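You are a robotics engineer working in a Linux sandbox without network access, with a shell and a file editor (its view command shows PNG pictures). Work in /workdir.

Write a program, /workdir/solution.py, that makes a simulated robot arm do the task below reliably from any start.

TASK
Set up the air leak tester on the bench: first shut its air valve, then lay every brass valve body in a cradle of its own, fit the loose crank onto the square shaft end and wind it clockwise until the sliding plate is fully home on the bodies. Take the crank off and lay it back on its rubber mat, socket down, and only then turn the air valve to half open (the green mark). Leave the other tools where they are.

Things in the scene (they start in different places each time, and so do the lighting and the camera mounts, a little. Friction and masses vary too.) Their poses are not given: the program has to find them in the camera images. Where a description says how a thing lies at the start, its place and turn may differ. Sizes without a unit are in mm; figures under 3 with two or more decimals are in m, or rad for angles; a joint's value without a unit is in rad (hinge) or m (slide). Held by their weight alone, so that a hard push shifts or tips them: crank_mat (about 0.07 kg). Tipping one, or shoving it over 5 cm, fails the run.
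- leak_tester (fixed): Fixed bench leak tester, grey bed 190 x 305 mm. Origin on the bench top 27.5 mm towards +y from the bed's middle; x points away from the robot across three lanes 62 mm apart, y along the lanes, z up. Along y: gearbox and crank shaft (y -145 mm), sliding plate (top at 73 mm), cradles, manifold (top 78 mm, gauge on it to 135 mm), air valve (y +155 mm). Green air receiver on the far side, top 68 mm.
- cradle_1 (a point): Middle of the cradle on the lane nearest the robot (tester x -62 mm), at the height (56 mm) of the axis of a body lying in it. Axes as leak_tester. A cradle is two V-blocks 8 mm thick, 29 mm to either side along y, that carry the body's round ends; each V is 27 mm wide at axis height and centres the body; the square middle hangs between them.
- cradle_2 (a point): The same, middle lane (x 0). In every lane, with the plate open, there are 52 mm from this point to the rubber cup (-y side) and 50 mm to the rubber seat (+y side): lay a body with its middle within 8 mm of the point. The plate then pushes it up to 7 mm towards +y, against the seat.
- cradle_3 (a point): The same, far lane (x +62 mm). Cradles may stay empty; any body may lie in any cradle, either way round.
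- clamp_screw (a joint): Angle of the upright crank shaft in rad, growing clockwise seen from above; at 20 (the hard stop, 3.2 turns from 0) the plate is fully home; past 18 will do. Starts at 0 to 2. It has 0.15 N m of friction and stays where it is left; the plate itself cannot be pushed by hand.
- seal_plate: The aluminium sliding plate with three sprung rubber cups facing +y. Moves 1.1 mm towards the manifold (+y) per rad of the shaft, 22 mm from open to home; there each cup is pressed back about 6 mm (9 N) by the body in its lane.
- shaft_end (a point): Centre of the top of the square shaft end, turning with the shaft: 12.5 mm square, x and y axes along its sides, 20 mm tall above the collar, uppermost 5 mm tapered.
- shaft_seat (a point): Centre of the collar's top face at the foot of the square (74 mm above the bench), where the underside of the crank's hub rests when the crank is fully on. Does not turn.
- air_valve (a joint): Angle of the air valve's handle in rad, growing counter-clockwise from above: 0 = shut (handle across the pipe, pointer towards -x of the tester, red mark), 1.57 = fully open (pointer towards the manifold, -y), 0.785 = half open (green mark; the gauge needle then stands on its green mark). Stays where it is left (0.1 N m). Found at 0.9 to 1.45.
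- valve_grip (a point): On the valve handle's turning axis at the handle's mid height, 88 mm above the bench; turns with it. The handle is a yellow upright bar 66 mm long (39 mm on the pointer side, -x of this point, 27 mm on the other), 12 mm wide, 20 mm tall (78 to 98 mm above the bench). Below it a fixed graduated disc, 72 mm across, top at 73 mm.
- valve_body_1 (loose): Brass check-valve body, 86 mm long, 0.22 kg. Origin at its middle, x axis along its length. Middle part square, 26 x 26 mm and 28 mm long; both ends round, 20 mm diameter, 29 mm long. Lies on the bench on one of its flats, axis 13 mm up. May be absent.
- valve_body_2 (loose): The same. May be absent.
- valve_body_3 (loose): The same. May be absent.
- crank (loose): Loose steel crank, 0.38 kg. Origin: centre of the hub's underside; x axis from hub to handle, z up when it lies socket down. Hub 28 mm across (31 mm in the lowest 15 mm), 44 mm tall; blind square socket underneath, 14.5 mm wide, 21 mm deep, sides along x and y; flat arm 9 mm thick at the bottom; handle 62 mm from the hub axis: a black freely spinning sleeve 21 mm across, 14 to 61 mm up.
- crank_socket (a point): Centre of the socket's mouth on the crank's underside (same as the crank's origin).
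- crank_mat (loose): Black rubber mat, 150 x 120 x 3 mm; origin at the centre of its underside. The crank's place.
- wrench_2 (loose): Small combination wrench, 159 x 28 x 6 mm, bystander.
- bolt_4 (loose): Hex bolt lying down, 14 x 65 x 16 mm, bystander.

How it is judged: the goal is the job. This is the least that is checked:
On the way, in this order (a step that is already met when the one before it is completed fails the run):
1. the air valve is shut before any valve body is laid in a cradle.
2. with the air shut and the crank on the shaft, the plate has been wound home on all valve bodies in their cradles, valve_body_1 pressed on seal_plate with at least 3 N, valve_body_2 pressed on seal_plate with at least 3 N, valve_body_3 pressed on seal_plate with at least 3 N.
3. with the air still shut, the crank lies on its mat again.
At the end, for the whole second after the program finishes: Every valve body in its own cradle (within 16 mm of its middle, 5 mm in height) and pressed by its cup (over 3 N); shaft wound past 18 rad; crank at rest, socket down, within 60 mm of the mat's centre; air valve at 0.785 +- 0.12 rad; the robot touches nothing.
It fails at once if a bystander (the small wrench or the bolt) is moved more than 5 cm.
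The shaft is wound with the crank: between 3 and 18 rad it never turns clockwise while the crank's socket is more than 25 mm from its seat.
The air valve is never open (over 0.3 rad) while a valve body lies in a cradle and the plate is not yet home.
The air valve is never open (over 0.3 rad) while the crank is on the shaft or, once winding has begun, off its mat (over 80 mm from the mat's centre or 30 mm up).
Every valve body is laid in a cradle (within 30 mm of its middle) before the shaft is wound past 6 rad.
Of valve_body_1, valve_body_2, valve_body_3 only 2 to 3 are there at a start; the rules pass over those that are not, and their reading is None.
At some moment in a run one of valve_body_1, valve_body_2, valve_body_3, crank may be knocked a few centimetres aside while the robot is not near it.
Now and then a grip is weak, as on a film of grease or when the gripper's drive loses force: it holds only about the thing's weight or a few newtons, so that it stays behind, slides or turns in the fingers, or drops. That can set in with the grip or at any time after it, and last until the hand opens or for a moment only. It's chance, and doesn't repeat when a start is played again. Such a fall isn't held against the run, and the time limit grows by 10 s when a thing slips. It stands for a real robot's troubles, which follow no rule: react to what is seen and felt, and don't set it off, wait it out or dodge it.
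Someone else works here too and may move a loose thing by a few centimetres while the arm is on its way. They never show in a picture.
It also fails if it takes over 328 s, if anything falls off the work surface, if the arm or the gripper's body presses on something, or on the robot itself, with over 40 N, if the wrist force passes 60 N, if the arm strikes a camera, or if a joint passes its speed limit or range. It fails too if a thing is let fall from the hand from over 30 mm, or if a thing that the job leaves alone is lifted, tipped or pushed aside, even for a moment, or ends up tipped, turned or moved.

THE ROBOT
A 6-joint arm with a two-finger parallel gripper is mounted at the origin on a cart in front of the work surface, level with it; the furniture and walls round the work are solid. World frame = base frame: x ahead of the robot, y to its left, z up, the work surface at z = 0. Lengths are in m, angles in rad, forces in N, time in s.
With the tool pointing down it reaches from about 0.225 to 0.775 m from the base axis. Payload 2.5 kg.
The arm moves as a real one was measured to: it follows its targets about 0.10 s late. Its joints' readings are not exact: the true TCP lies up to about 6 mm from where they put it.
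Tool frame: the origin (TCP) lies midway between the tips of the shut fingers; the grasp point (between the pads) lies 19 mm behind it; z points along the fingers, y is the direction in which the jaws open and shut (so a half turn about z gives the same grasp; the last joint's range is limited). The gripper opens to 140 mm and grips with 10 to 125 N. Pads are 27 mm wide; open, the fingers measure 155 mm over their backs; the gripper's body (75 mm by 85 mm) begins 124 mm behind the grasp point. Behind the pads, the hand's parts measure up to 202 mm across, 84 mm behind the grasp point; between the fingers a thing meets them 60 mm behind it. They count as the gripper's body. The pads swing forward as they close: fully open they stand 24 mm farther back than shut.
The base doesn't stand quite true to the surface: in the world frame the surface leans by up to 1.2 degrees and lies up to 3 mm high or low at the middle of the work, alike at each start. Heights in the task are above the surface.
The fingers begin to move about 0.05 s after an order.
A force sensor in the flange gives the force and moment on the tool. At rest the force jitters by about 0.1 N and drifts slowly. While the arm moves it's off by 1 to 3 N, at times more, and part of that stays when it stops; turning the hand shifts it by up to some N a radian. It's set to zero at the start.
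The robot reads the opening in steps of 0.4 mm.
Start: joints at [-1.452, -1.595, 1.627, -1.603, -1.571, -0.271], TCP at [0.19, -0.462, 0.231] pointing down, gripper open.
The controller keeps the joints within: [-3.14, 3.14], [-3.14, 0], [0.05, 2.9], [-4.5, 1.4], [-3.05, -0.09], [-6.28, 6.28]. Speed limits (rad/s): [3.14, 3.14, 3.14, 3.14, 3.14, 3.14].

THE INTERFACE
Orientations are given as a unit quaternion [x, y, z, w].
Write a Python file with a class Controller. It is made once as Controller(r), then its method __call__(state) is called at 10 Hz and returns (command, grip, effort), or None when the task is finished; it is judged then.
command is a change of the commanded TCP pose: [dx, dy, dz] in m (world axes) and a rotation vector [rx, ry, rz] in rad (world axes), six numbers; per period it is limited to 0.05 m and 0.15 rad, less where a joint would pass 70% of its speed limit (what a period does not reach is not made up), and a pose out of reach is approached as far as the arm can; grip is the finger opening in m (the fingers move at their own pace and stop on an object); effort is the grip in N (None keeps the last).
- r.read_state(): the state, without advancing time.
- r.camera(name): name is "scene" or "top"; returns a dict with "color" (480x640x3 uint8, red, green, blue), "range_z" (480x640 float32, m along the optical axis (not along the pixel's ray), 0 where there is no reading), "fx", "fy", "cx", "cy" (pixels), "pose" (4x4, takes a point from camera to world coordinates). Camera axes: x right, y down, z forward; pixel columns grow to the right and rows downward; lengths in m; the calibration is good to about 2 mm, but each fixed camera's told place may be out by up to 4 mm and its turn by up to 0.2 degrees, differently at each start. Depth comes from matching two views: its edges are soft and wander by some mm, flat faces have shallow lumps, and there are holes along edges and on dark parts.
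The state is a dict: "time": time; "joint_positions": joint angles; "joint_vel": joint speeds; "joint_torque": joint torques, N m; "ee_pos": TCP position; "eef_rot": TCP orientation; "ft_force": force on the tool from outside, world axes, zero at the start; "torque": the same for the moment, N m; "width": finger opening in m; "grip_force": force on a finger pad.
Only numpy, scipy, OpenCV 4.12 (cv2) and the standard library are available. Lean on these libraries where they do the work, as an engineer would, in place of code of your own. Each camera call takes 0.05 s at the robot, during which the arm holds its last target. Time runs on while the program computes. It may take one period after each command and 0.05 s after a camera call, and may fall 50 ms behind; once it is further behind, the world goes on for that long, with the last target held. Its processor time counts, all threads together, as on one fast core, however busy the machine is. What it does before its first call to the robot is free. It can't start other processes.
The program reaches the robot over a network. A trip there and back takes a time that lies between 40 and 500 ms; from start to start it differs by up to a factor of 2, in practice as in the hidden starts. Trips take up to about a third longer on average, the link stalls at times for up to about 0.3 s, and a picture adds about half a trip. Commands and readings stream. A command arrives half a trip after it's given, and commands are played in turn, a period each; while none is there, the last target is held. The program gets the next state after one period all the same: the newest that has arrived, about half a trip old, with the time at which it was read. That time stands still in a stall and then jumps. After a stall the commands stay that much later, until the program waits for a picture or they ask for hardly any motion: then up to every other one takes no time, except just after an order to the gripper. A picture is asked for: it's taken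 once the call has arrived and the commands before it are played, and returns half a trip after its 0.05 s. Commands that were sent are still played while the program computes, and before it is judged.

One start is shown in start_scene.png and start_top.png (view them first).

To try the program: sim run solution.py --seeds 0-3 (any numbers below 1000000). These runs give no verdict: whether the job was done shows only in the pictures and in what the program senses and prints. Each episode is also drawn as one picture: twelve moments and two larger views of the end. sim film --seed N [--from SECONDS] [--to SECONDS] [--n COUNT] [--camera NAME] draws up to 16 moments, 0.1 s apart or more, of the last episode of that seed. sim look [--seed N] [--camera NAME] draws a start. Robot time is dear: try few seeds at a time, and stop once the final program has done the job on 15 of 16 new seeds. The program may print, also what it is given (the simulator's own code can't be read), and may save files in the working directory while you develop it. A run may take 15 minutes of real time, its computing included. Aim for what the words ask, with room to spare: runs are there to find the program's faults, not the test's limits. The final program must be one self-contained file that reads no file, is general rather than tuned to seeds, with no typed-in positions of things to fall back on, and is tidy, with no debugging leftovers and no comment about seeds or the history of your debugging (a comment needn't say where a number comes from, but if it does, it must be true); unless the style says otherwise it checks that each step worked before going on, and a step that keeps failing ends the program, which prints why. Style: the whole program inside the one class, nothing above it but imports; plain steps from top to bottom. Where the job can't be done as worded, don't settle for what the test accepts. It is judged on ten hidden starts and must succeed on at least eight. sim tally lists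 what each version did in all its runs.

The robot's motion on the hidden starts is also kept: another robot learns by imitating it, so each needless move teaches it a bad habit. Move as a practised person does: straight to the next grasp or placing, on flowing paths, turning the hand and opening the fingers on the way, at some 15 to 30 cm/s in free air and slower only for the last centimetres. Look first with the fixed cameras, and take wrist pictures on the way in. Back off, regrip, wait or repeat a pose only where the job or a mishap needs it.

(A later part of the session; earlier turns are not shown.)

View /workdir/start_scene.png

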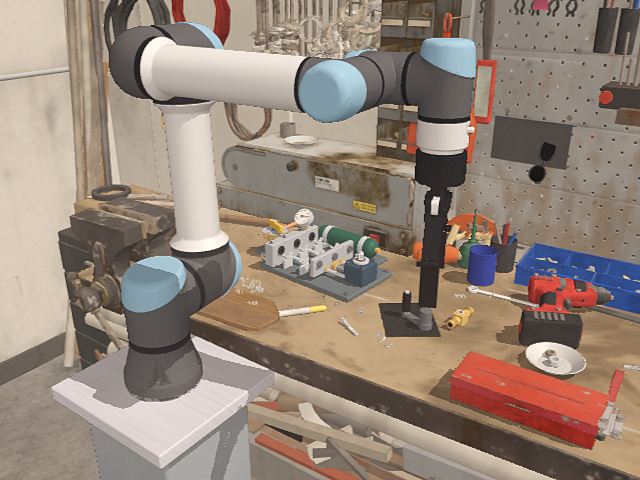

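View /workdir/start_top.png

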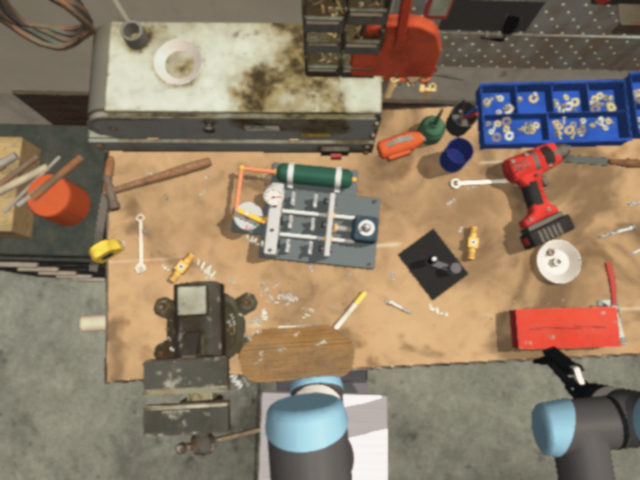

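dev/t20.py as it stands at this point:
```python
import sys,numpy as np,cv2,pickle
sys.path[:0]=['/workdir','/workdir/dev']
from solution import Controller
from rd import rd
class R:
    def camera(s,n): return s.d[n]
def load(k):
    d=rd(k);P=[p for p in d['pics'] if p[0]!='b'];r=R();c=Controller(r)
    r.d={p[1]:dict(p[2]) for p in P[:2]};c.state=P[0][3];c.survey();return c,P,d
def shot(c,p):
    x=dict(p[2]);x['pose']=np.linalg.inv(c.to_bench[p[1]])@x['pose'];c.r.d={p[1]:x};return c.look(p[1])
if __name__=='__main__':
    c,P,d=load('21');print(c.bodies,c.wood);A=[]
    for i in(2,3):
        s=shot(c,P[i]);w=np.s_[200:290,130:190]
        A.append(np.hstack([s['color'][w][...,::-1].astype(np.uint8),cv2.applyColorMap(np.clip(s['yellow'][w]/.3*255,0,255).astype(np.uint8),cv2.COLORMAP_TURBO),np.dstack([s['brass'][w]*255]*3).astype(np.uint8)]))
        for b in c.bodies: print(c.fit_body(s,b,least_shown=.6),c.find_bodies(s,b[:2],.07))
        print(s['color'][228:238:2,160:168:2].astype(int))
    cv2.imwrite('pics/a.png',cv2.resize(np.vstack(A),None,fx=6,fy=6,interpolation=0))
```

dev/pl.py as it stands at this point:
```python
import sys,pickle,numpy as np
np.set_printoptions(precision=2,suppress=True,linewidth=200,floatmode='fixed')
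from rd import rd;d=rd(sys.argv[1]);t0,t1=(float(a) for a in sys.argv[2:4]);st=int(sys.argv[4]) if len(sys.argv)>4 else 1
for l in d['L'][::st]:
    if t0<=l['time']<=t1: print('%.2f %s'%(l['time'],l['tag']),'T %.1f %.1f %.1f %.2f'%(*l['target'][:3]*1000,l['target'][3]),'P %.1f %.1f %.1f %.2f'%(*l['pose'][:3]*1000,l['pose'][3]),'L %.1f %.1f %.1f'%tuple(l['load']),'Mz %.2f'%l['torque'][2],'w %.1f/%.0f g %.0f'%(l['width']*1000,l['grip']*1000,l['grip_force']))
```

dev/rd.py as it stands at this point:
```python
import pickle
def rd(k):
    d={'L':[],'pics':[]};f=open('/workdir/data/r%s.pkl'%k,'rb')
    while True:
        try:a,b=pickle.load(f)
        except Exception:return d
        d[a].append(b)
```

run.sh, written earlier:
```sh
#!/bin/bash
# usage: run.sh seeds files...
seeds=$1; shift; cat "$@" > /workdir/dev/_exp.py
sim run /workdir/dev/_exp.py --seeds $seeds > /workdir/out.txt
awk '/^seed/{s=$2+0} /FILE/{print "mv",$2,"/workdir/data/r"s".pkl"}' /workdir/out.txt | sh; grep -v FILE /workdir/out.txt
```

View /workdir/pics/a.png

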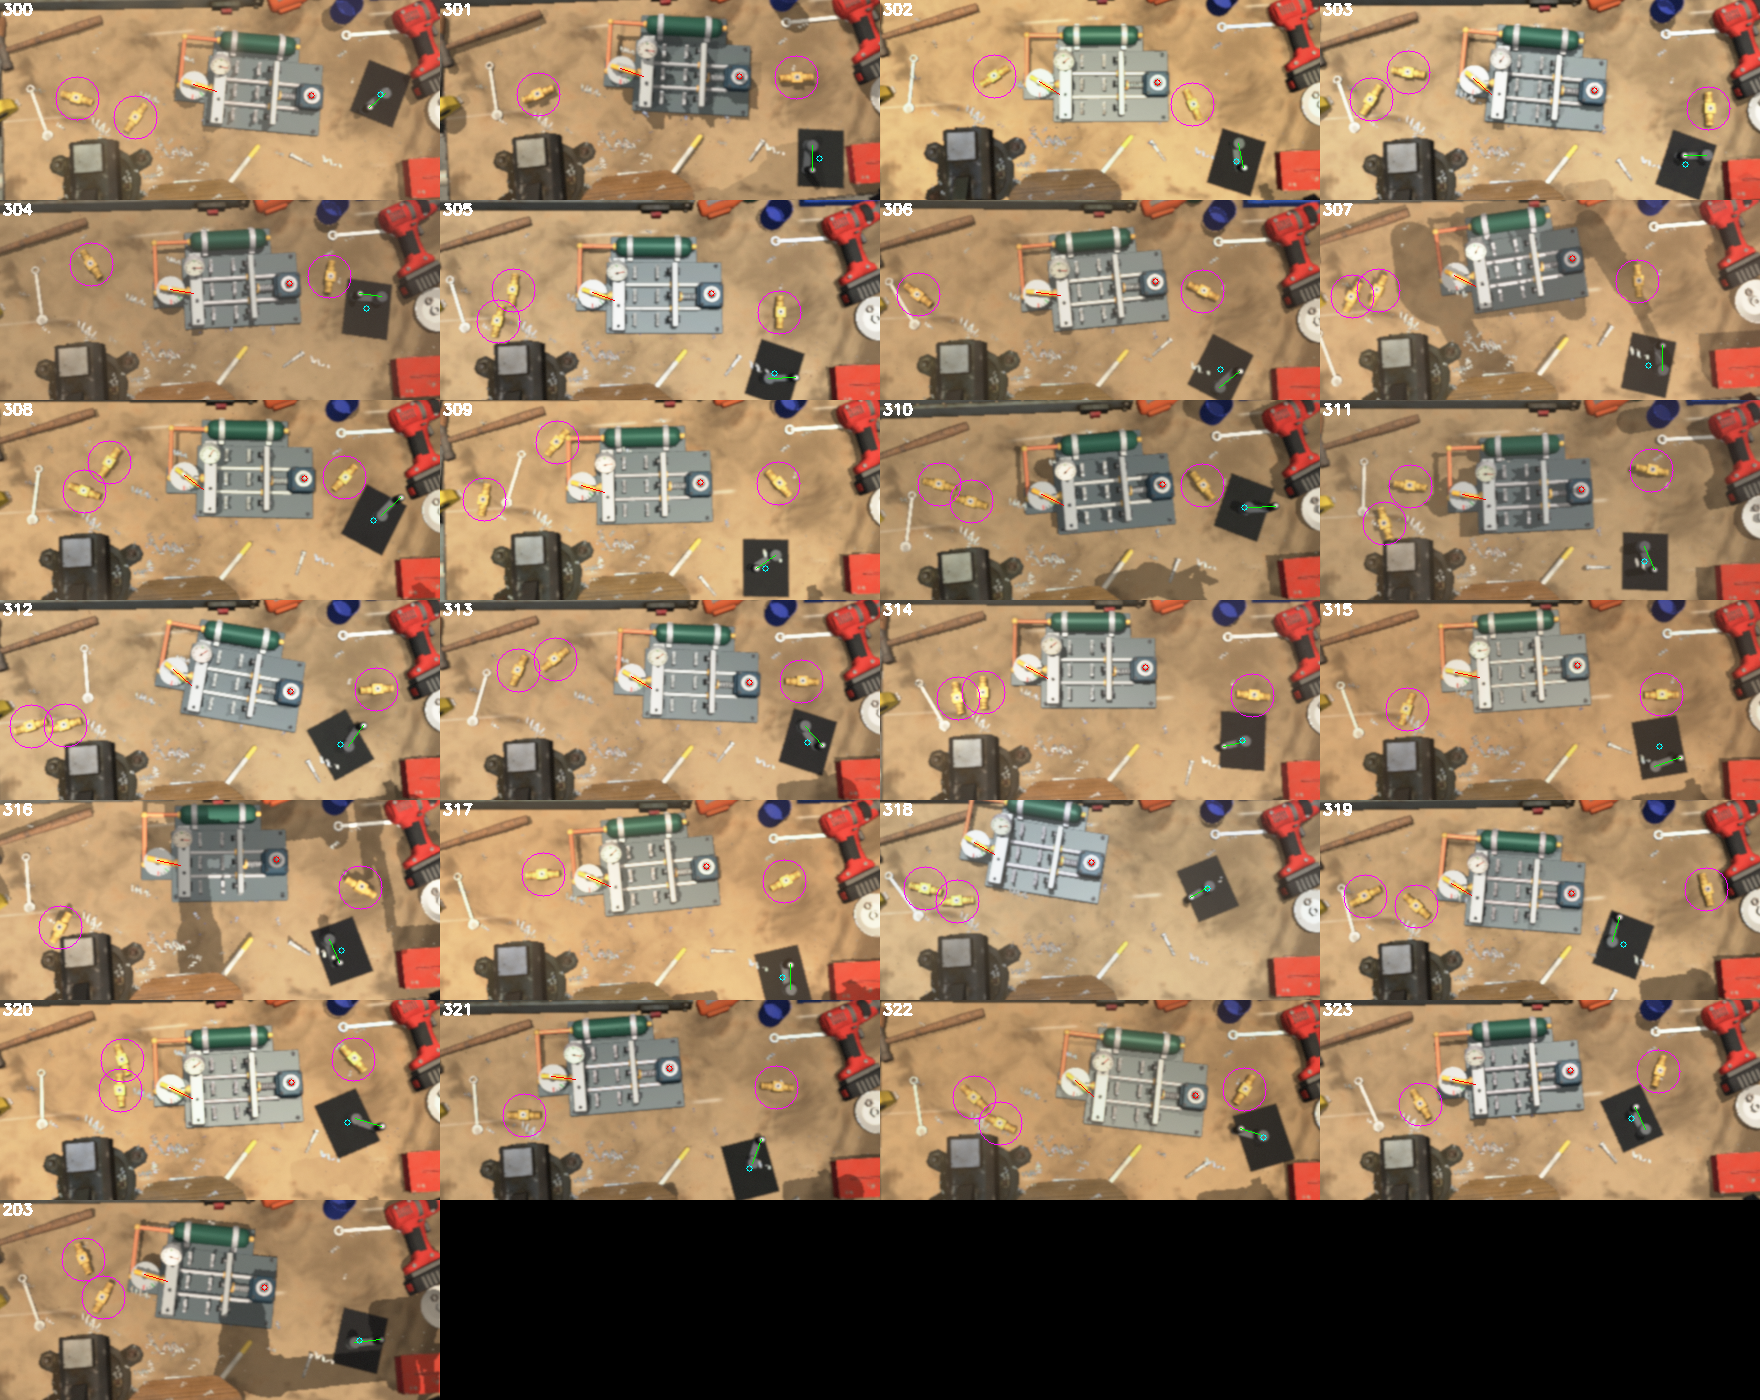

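```bash
cd /workdir; dev/run.sh 307,309,316,319 solution.py dev/log.py; sim tally | tail -2
```

```text
seed 307: ran (70.13 s, 0.53 s of it while the program computed)
  peaks (forces smoothed over 0.04 s; joint_speed as a share of its limit): {'wrist_N': 22.6, 'joint_speed': 0.37}
  printed:
      valve 0.95
      9.1 top sees True [0.54  0.403 0.013] [-0. -0.  0.]
      13.4 held [ 0. -0. -1.  0. -6.] 0.96
      16.8 scene sees True [ 0.559 -0.283  0.013] [0. 0. 0.]
      21.1 held [-0. -2. -2.  0.  7.] 0.9
      24.6 top sees True [0.523 0.47  0.013] [-0.  0.  0.]
      29.4 held [-0.  1. -2.  0. -1.] 0.99
      33.2 handle [-2, -1, 559]
      38.8 handle [3, -3, 685]
      insert 4.9s [  1.3  -0.  -43.   -0.    0. ] est 0.22
      43.7 handle [2, 0, 753]
      wound from 0.22 to 20.31 [-0.3 -0.8]
      60.2 handle [2, -7, 677]
      valve 0.76
    Done: bodies clamped, crank on its mat, air half open.
seed 309: ran (105.29 s, 1.07 s of it while the program computed)
  peaks (forces smoothed over 0.04 s; joint_speed as a share of its limit): {'wrist_N': 53.84, 'joint_speed': 0.38}; upsets: ['valve_body_1 knocked at 37.3 s']
  printed:
      valve 1.25
      9.6 top sees True [0.511 0.468 0.013] [-0. -0.  0.]
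      14.3 held [  0.   1.  -1.   0. -17.] 0.99
      17.4 scene sees True [ 0.567 -0.307  0.013] [0. 0. 0.]
      21.4 held [ 0. -2. -0.  0.  1.] 1.0
      24.3 top sees True [0.667 0.28  0.013] [0. 0. 0.]
      28.1 top sees True [0.665 0.3   0.013] [-0. -1.  0.]
      32.2 held [ 0. -1. -0.  0.  3.] 1.0
      35.5 handle [1, -2, 840]
    37.7 s: the thing in the fingers was lost
      58.4 cradle [  1.   9.  -1. -17. -26.] 0.94
      58.4 handle [0, -2, 889]
      62.0 handle [2, -16, 885]
    62.0 s: the crank has slipped in the fingers
      70.6 cradle [  2.  10.  -1. -29. -27.] 0.95
      70.6 handle [1, -1, 830]
      74.1 handle [2, -1, 848]
      insert 5.3s [  -0.5   -1.9  -43.  -300.     0. ] est 0.06
      79.4 handle [1, 1, 903]
      79.9 cradle [  2.  10.  -1. -33. -30.] 0.94
      wound from 0.36 to 20.33 [-1.2  1.9]
      95.9 handle [1, -4, 834]
      valve 0.76
    Done: bodies clamped, crank on its mat, air half open.
seed 316: ran (64.06 s, 0.95 s of it while the program computed)
  peaks (forces smoothed over 0.04 s; joint_speed as a share of its limit): {'wrist_N': 15.35, 'joint_speed': 0.3}; upsets: ['valve_body_1 was moved 19 mm at 9.7 s', 'valve_body_1 knocked at 17.0 s']
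  printed:
      valve 1.33
      10.5 scene sees True [ 0.553 -0.396  0.013] [17. -9.  0.]
      14.7 held [ 0.  1. -0.  0. 18.] 0.98
      18.1 top sees True [0.44  0.396 0.013] [ 0. -0.  0.]
      22.5 top sees True [0.518 0.356 0.013] [-1.  1.  0.]
      27.0 held [ -0.   2.   0.   0. -13.] 0.97
      30.2 cradle [ 0. 11. -0. 81. 42.] 0.94
      30.2 handle [0, -2, 836]
      33.6 handle [2, -2, 820]
      insert 4.7s [ -0.7  -0.4 -43.  -50.    0. ] est 0.0
      38.3 handle [2, -1, 852]
      38.7 cradle [ 1. 12. -1. 74. 39.] 0.95
      wound from 0.05 to 20.33 [0.7 1.1]
      54.5 handle [0, -5, 828]
      valve 0.76
    Done: bodies clamped, crank on its mat, air half open.
seed 319: ran (153.04 s, 0.33 s of it while the program computed)
  peaks (forces smoothed over 0.04 s; joint_speed as a share of its limit): {'wrist_N': 26.24, 'joint_speed': 0.33}; upsets: ['valve_body_1 was moved 15 mm at 3.6 s', 'valve_body_1 knocked at 22.8 s']
  printed:
      valve 1.08
      9.2 top sees True [0.518 0.318 0.013] [ 7. 13.  0.]
      13.3 held [ 0. -3.  0.  0. 32.] 0.99
      16.6 top sees True [0.536 0.44  0.013] [0. 1. 0.]
      21.3 held None 0
    21.3 s: the valve body is not in the fingers as it should be
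      29.0 scene sees False [ 0.593 -0.207  0.013] [0. 0. 0.]
      30.4 top sees True [ 0.593 -0.209  0.013] [-0. -2.  0.]
      34.6 held None 0
    34.6 s: the valve body is not in the fingers as it should be
      42.6 scene sees False [ 0.593 -0.207  0.013] [0. 0. 0.]
      44.1 top sees True [ 0.593 -0.207  0.013] [0. 0. 0.]
      48.3 held None 0
    48.3 s: the valve body is not in the fingers as it should be
      56.0 scene sees False [ 0.593 -0.207  0.013] [0. 0. 0.]
      57.4 top sees True [ 0.593 -0.207  0.013] [ 0. -0.  0.]
      61.7 held None 0
    61.7 s: the valve body is not in the fingers as it should be
      69.3 scene sees False [ 0.593 -0.207  0.013] [0. 0. 0.]
      70.8 top sees True [ 0.593 -0.207  0.013] [0. 0. 0.]
      75.1 held None 0
    75.1 s: the valve body is not in the fingers as it should be
      82.8 scene sees False [ 0.593 -0.207  0.013] [0. 0. 0.]
      84.2 top sees True [ 0.593 -0.207  0.013] [0. 0. 0.]
      88.4 held None 0
    88.4 s: the valve body is not in the fingers as it should be
      96.3 scene sees False [ 0.594 -0.207  0.013] [0. 0. 0.]
      97.7 top sees True [ 0.594 -0.207  0.013] [0. 1. 0.]
      102.2 held None 0
    102.2 s: the valve body is not in the fingers as it should be
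      109.9 scene sees False [ 0.593 -0.207  0.013] [0. 0. 0.]
      111.4 top sees True [ 0.593 -0.207  0.013] [0. 0. 0.]
      115.6 held None 0
    115.6 s: the valve body is not in the fingers as it should be
      123.3 scene sees False [ 0.593 -0.207  0.013] [0. 0. 0.]
      124.8 top sees True [ 0.593 -0.207  0.013] [0. 0. 0.]
      129.0 held None 0
    129.0 s: the valve body is not in the fingers as it should be
      136.3 scene sees False [ 0.594 -0.207  0.013] [0. 0. 0.]
      137.8 top sees True [ 0.593 -0.207  0.013] [-0.  1.  0.]
      142.0 held None 0
    142.0 s: the valve body is not in the fingers as it should be
      150.0 scene sees False [ 0.593 -0.207  0.013] [0. 0. 0.]
      151.4 top sees True [ 0.593 -0.207  0.013] [0. 0. 0.]
    Stopped: clamp_bodies failed 10 times, the last time because the valve body is not in the fingers as it should be
seed 307 drawn, picture: /workdir/pics/film_97_307.png
seed 309 drawn, picture: /workdir/pics/film_97_309.png
seed 316 drawn, picture: /workdir/pics/film_97_316.png
seed 319 drawn, picture: /workdir/pics/film_97_319.png
4 run
316 valve_body_1 9.7 [ 0.56 -0.21  0.11] [([0.44, 0.4], 0.63), ([0.54, -0.39], 0.198), ([0.4, -0.29], 0.205)]
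319 valve_body_1 3.6 [0.5  0.11 0.13] [([0.51, 0.3], 0.234), ([0.55, -0.45], 0.573), ([0.54, 0.44], 0.357), ([0.41, -0.2], 0.342)]
version 19, /workdir/dev/_exp.py: 4 runs, on seeds 307,309,316,319; peak wrist force 54 N, highest fall 1 mm, largest shift of a thing to be left alone 0 mm
The program as it stands hasn't run.
```

```bash
cd /workdir; cat > dev/t26.py <<'EOF'
from t20 import *
c,P,d=load('319');A=[]
for i,p in enumerate(P[:9]): print(i,p[0],p[1],round(p[3]['time'],1))
for i in(3,5,6):
    s=shot(c,P[i]);u,v=np.rint(c.project(s,P[i][4][:3]*[1,1,1 if i<6 else 0])).astype(int);w=np.s_[v-40:v+40,u-45:u+45]
    A.append(np.hstack([s['color'][w][...,::-1].astype(np.uint8),cv2.applyColorMap(np.clip(s['yellow'][w]/.35*255,0,255).astype(np.uint8),cv2.COLORMAP_TURBO),np.dstack([s['brass'][w]*255]*3).astype(np.uint8)]))
    y=s['yellow'][w];print(np.percentile(y[y>.085],[10,50,90]),c.wood)
cv2.imwrite('pics/a.png',cv2.resize(np.vstack(A),None,fx=5,fy=5,interpolation=0))
EOF
python3 dev/t26.py; python3 dev/pl.py 309 36 58 3 | cut -c1-180;python3 - <<'EOF'
import sys;sys.path.insert(0,'dev')
from rd import rd
import numpy as np
for l in rd(309)['L']:
    if np.linalg.norm(l['ft_force'])>22: print(round(l['time'],1),l['tag'],l['ft_force'].round(),l['pose'].round(3))
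EOF
```

View /workdir/pics/a.png

```text
0  top 0.0
1  scene 0.0
2 pick_body/travel/move top 9.2
3 lay_body/settle scene 13.3
4 pick_body/travel/move top 16.6
5 lay_body/settle scene 21.3
6 free_hand/move scene 29.0
7 search_body/travel/move top 30.4
8 lay_body/settle scene 34.6
[0.1070131  0.16713597 0.36387148] {'top': array([  0.24064171,   0.16363636, 155.        ], dtype=float32), 'scene': array([2.0454545e-01, 1.3574661e-01, 1.5800000e+02], dtype=float32)}
[0.10045515 0.16943397 0.35228516] {'top': array([  0.24064171,   0.16363636, 155.        ], dtype=float32), 'scene': array([2.0454545e-01, 1.3574661e-01, 1.5800000e+02], dtype=float32)}
[0.09545456 0.13850072 0.17822667] {'top': array([  0.24064171,   0.16363636, 155.        ], dtype=float32), 'scene': array([2.0454545e-01, 1.3574661e-01, 1.5800000e+02], dtype=float32)}
36.19 reach_crank/travel/move T 377.0 -290.5 42.1 -0.99 P 376.8 -290.1 92.1 -0.99 L 0.0 0.0 0.8 Mz -0.01 w 49.9/50 g 0
36.49 reach_crank/travel/move T 377.0 -290.5 24.0 -0.99 P 377.0 -290.5 55.2 -0.99 L 0.0 -0.1 2.6 Mz -0.01 w 49.9/50 g 0
36.79 pick_crank/close T 377.0 -290.5 24.0 -0.99 P 377.0 -290.4 28.0 -0.99 L 0.0 -0.0 2.2 Mz 0.00 w 49.9/0 g 0
37.09 carry_crank/travel/move T 377.3 -290.2 28.8 -0.99 P 377.3 -290.3 24.3 -0.99 L -1.0 4.1 11.7 Mz -0.03 w 25.7/0 g 40
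37.39 carry_crank/travel/move T 394.7 -271.4 62.4 -0.90 P 377.1 -290.2 24.7 -0.99 L 0.4 -0.3 -0.7 Mz -0.00 w 25.7/0 g 39
37.69 free_hand/release T 420.4 -243.4 78.9 -0.76 P 384.4 -282.9 51.8 -0.95 L 0.3 -0.4 4.9 Mz -0.01 w 4.5/36 g 0
37.98 free_hand/move T 420.4 -243.4 92.7 -0.76 P 417.4 -247.2 77.0 -0.78 L 0.8 0.7 2.8 Mz -0.01 w 4.2/36 g 0
38.29 free_hand/move T 420.4 -243.4 132.5 -0.76 P 420.3 -243.2 83.4 -0.76 L 0.1 -0.1 0.7 Mz 0.01 w 35.9/36 g 0
38.59 free_hand/move T 420.4 -243.4 148.9 -0.76 P 420.6 -243.5 120.9 -0.76 L 0.1 -0.1 2.3 Mz -0.01 w 35.9/36 g 0
38.89 search_crank/travel/move T 428.5 -269.6 137.8 -0.76 P 420.5 -243.5 145.3 -0.76 L 0.1 -0.1 2.9 Mz -0.00 w 35.9/36 g 0
39.19 search_crank/travel/move T 447.7 -331.9 111.3 -0.76 P 424.5 -256.1 143.7 -0.76 L 0.0 0.2 3.2 Mz -0.01 w 35.9/36 g 0
39.49 search_crank/travel/move T 458.7 -367.6 96.1 -0.76 P 441.1 -310.0 120.9 -0.76 L 0.1 -0.2 2.1 Mz 0.01 w 35.9/36 g 0
39.79 search_crank/travel/move T 463.1 -382.0 90.0 -0.76 P 455.5 -357.6 100.3 -0.76 L 0.1 -0.2 3.1 Mz -0.01 w 35.9/36 g 0
40.69 stand_crank_up/travel/move T 458.7 -373.1 89.0 -0.65 P 462.9 -381.5 89.9 -0.75 L 0.1 -0.1 2.7 Mz -0.01 w 35.9/36 g 0
40.99 stand_crank_up/travel/move T 448.7 -352.9 86.6 -0.41 P 457.9 -371.7 88.7 -0.63 L 0.4 -0.4 2.5 Mz -0.01 w 43.5/44 g 0
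41.29 stand_crank_up/travel/move T 438.3 -332.0 84.1 -0.16 P 448.0 -351.6 86.3 -0.39 L 1.1 -0.6 3.1 Mz 0.01 w 43.8/44 g 0
41.58 stand_crank_up/travel/move T 428.0 -311.1 81.7 0.09 P 438.1 -331.6 83.9 -0.15 L 1.9 -0.5 3.4 Mz 0.02 w 43.8/44 g 0
41.89 stand_crank_up/travel/move T 417.7 -290.3 79.3 0.34 P 427.5 -310.3 81.4 0.10 L 2.7 0.1 2.2 Mz 0.03 w 43.8/44 g 0
42.19 stand_crank_up/travel/move T 409.8 -274.4 77.4 0.54 P 417.3 -289.5 79.0 0.35 L 3.2 1.1 1.8 Mz 0.04 w 43.8/44 g 0
42.49 stand_crank_up/travel/move T 406.5 -267.7 76.6 0.62 P 409.8 -274.0 77.3 0.54 L 3.3 2.0 2.9 Mz 0.02 w 43.8/44 g 0
42.77 search_crank/stand_crank_up/move T 406.0 -266.7 64.7 0.63 P 406.6 -267.8 76.6 0.61 L 3.2 2.3 3.2 Mz 0.02 w 43.8/44 g 0
43.09 search_crank/stand_crank_up/move T 406.0 -266.7 41.1 0.63 P 406.1 -266.7 63.8 0.63 L 3.2 2.3 2.9 Mz 0.04 w 43.8/44 g 0
43.39 search_crank/stand_crank_up/move T 406.0 -266.7 19.4 0.63 P 406.0 -266.7 40.3 0.63 L 3.3 2.2 3.4 Mz 0.04 w 43.8/44 g 0
43.69 search_crank/stand_crank_up/close T 406.0 -266.7 16.5 0.63 P 405.9 -266.6 19.6 0.63 L 3.3 2.3 3.0 Mz 0.02 w 43.8/0 g 0
43.99 search_crank/stand_crank_up/move T 406.0 -266.7 23.1 0.63 P 406.0 -266.5 16.8 0.63 L -1.6 2.5 10.8 Mz -1.03 w 24.6/0 g 50
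44.29 search_crank/stand_crank_up/move T 406.0 -266.7 71.3 0.63 P 405.7 -266.3 25.1 0.63 L 6.1 4.2 -1.9 Mz 0.02 w 24.6/0 g 49
44.59 search_crank/stand_crank_up/move T 405.8 -266.7 124.3 0.64 P 406.1 -266.5 72.9 0.63 L 5.8 3.9 -1.1 Mz 0.04 w 24.6/0 g 49
44.88 search_crank/stand_crank_up/move T 402.4 -267.1 136.4 0.80 P 406.0 -266.8 122.9 0.65 L 5.7 3.6 -1.6 Mz 0.14 w 24.6/0 g 49
45.18 search_crank/stand_crank_up/move T 398.8 -267.5 136.2 0.98 P 402.4 -266.8 135.8 0.80 L 4.5 4.4 -1.6 Mz 0.04 w 24.6/0 g 49
45.49 search_crank/stand_crank_up/move T 395.1 -267.9 136.1 1.15 P 398.5 -267.1 135.7 0.98 L 3.3 4.5 -1.4 Mz 0.06 w 24.6/0 g 49
45.79 search_crank/stand_crank_up/move T 391.4 -268.3 135.9 1.33 P 394.7 -267.5 135.5 1.16 L 2.2 4.4 -2.0 Mz 0.05 w 24.6/0 g 49
46.08 search_crank/stand_crank_up/move T 387.7 -268.7 135.8 1.51 P 392.4 -268.0 135.7 1.27 L 1.5 4.0 -1.5 Mz 0.06 w 24.6/0 g 49
46.39 search_crank/stand_crank_up/move T 384.0 -269.1 135.6 1.68 P 389.9 -268.0 135.2 1.39 L 1.0 3.6 -2.0 Mz 0.05 w 24.6/0 g 49
46.69 search_crank/stand_crank_up/move T 380.4 -269.5 135.5 1.86 P 386.2 -268.5 135.2 1.57 L 0.3 3.0 -1.7 Mz 0.06 w 24.6/0 g 49
46.98 search_crank/stand_crank_up/move T 376.7 -269.9 135.3 2.04 P 382.6 -269.0 135.1 1.74 L 0.0 2.0 -1.3 Mz 0.07 w 24.6/0 g 49
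47.29 search_crank/stand_crank_up/move T 373.0 -270.4 135.2 2.21 P 378.9 -269.4 135.0 1.92 L -0.1 1.2 -1.9 Mz 0.05 w 24.6/0 g 49
47.58 search_crank/stand_crank_up/move T 369.3 -270.8 135.1 2.39 P 375.3 -269.9 134.9 2.09 L 0.2 0.4 -1.6 Mz 0.07 w 24.6/0 g 49
47.89 search_crank/stand_crank_up/move T 365.6 -271.2 134.9 2.57 P 371.6 -270.3 134.8 2.28 L 0.8 -0.3 -1.7 Mz 0.06 w 24.6/0 g 49
48.19 search_crank/stand_crank_up/move T 362.0 -271.6 134.8 2.75 P 367.9 -270.8 134.7 2.45 L 1.5 -0.8 -2.0 Mz 0.05 w 24.6/0 g 49
48.49 search_crank/stand_crank_up/move T 358.3 -272.0 134.6 2.92 P 364.3 -271.2 134.6 2.63 L 2.4 -1.0 -3.1 Mz 0.06 w 24.6/0 g 49
48.78 search_crank/stand_crank_up/move T 354.6 -272.4 134.5 3.10 P 360.7 -271.6 134.4 2.80 L 3.4 -0.8 -1.5 Mz 0.03 w 24.6/0 g 49
49.09 search_crank/stand_crank_up/move T 350.9 -272.8 134.3 3.28 P 357.0 -272.0 134.2 2.98 L 4.3 -0.3 -1.7 Mz 0.04 w 24.6/0 g 49
49.39 search_crank/stand_crank_up/move T 347.2 -273.2 134.2 3.45 P 353.3 -272.4 134.1 3.16 L 5.1 0.4 -1.3 Mz 0.03 w 24.6/0 g 49
49.69 search_crank/stand_crank_up/move T 343.6 -273.7 131.3 3.63 P 349.6 -272.8 133.9 3.34 L 5.7 1.3 -2.0 Mz 0.02 w 24.6/0 g 49
49.99 search_crank/stand_crank_up/move T 342.7 -273.8 82.9 3.67 P 345.9 -273.2 133.7 3.51 L 6.0 2.6 -1.9 Mz -0.00 w 24.6/0 g 49
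50.29 search_crank/stand_crank_up/move T 342.7 -273.8 44.3 3.67 P 343.2 -273.4 116.4 3.66 L 5.8 3.7 -1.2 Mz -0.07 w 24.6/0 g 49
50.58 stand_crank_up/lower/settle T 342.7 -273.8 32.0 3.67 P 342.7 -273.5 67.4 3.67 L 6.3 3.9 -2.0 Mz -0.01 w 24.6/0 g 49
50.88 stand_crank_up/lower/settle T 342.7 -273.8 32.0 3.67 P 342.6 -273.5 37.7 3.67 L 6.1 3.8 -2.4 Mz 0.00 w 24.6/0 g 49
51.19 search_crank/stand_crank_up/lower T 342.7 -273.8 30.1 3.67 P 342.6 -273.5 31.7 3.67 L -0.0 -0.1 -0.3 Mz -0.00 w 24.6/0 g 49
51.49 search_crank/stand_crank_up/lower T 342.7 -273.8 28.1 3.67 P 342.6 -273.5 29.7 3.67 L -0.1 -0.0 -0.1 Mz -0.01 w 24.6/0 g 49
51.79 search_crank/stand_crank_up/lower T 342.7 -273.8 26.1 3.67 P 342.6 -273.5 27.7 3.67 L -0.1 -0.0 0.1 Mz -0.01 w 24.6/0 g 49
52.08 search_crank/stand_crank_up/lower T 342.7 -273.8 24.3 3.67 P 342.6 -273.5 25.9 3.67 L -0.0 -0.0 0.3 Mz -0.01 w 24.6/0 g 49
52.38 search_crank/stand_crank_up/lower T 342.7 -273.8 22.3 3.67 P 342.6 -273.5 23.9 3.67 L -0.1 -0.0 -0.1 Mz 0.01 w 24.6/0 g 49
52.69 search_crank/stand_crank_up/release T 342.7 -273.8 23.7 3.67 P 342.7 -273.6 23.6 3.67 L -13.2 -0.8 20.9 Mz -1.92 w 24.6/44 g 51
52.99 search_crank/stand_crank_up/move T 342.7 -273.8 57.2 3.67 P 342.6 -273.7 24.6 3.67 L -2.4 -1.6 3.4 Mz 0.00 w 43.8/44 g 0
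53.29 search_crank/stand_crank_up/move T 342.7 -273.8 104.8 3.67 P 342.7 -273.8 58.0 3.67 L -2.5 -1.7 3.2 Mz -0.00 w 43.8/44 g 0
53.59 search_crank/stand_crank_up/move T 342.7 -273.8 111.1 3.67 P 342.9 -273.7 103.3 3.67 L -2.9 -2.0 4.7 Mz -0.00 w 43.8/44 g 0
53.88 search_crank/stand_crank_up/move T 342.7 -273.8 116.6 3.67 P 342.5 -273.7 110.9 3.67 L -3.4 -2.2 3.9 Mz 0.02 w 43.8/44 g 0
54.19 search_crank/stand_crank_up/move T 342.7 -273.8 122.1 3.67 P 342.5 -273.7 116.6 3.67 L -4.1 -2.7 3.4 Mz 0.02 w 43.8/44 g 0
54.49 search_crank/stand_crank_up/move T 342.7 -273.8 127.2 3.67 P 342.6 -273.6 122.0 3.67 L -4.8 -3.1 3.1 Mz 0.02 w 43.8/44 g 0
54.79 search_crank/stand_crank_up/move T 342.7 -273.8 129.6 3.67 P 342.6 -273.8 127.1 3.67 L -5.7 -3.6 3.8 Mz 0.02 w 43.8/44 g 0
55.09 stand_crank_up/travel/move T 344.0 -287.9 125.8 3.67 P 342.6 -273.8 129.6 3.67 L -6.0 -3.7 3.9 Mz 0.03 w 43.8/44 g 0
55.39 stand_crank_up/travel/move T 349.7 -350.4 107.3 3.67 P 344.3 -289.5 125.5 3.67 L -5.9 -3.4 4.2 Mz 0.03 w 43.8/44 g 0
55.69 stand_crank_up/travel/move T 353.5 -392.6 94.9 3.67 P 349.8 -349.9 107.7 3.67 L -5.9 -3.9 3.3 Mz 0.04 w 43.8/44 g 0
55.99 stand_crank_up/travel/move T 355.0 -409.0 90.0 3.67 P 353.5 -392.2 94.9 3.67 L -5.9 -3.9 4.1 Mz 0.04 w 43.8/44 g 0
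56.48 pick_crank/travel/move T 354.2 -398.0 92.8 3.54 P 355.0 -408.5 90.1 3.67 L -5.9 -3.8 4.0 Mz 0.03 w 43.8/44 g 0
56.78 pick_crank/travel/move T 352.5 -372.6 99.1 3.24 P 354.1 -396.7 93.0 3.52 L -6.0 -3.8 3.3 Mz 0.04 w 49.5/50 g 0
57.09 pick_crank/travel/move T 350.7 -346.3 105.7 2.92 P 352.4 -370.9 99.6 3.22 L -5.9 -3.8 4.3 Mz 0.05 w 49.9/50 g 0
57.38 pick_crank/travel/move T 348.9 -319.9 112.3 2.61 P 350.7 -345.3 106.0 2.91 L -5.9 -3.8 4.1 Mz 0.06 w 49.9/50 g 0
57.69 pick_crank/travel/move T 347.1 -294.0 118.8 2.30 P 348.8 -318.2 112.7 2.59 L -5.8 -3.8 3.7 Mz 0.04 w 49.9/50 g 0
57.99 pick_crank/travel/move T 346.1 -279.2 122.5 2.12 P 347.1 -293.0 119.1 2.29 L -5.8 -3.7 4.2 Mz 0.06 w 49.9/50 g 0
4.8 turn_valve/close [-22.   4.  19.] [ 0.541  0.204  0.08  -1.849 -0.   ]
4.9 turn_valve [-22.   4.  18.] [ 0.541  0.204  0.08  -1.848 -0.   ]
5.0 turn_valve [-22.   4.  18.] [ 0.541  0.204  0.08  -1.848 -0.   ]
5.1 turn_valve [-21.   4.  20.] [ 0.54   0.205  0.08  -1.848 -0.   ]
52.6 search_crank/stand_crank_up/release [ 3. 14. 20.] [ 0.343 -0.274  0.024  3.672 -0.786]
67.0 free_hand/lower [ 4.  9. 20.] [ 3.440e-01 -2.730e-01  3.700e-02  1.554e+00 -1.000e-03]
67.1 free_hand/release [-1. 17. 38.] [ 0.344 -0.273  0.037  1.554  0.   ]
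67.2 free_hand/release [-4. 21. 51.] [ 3.440e-01 -2.730e-01  3.700e-02  1.555e+00  1.000e-03]
```

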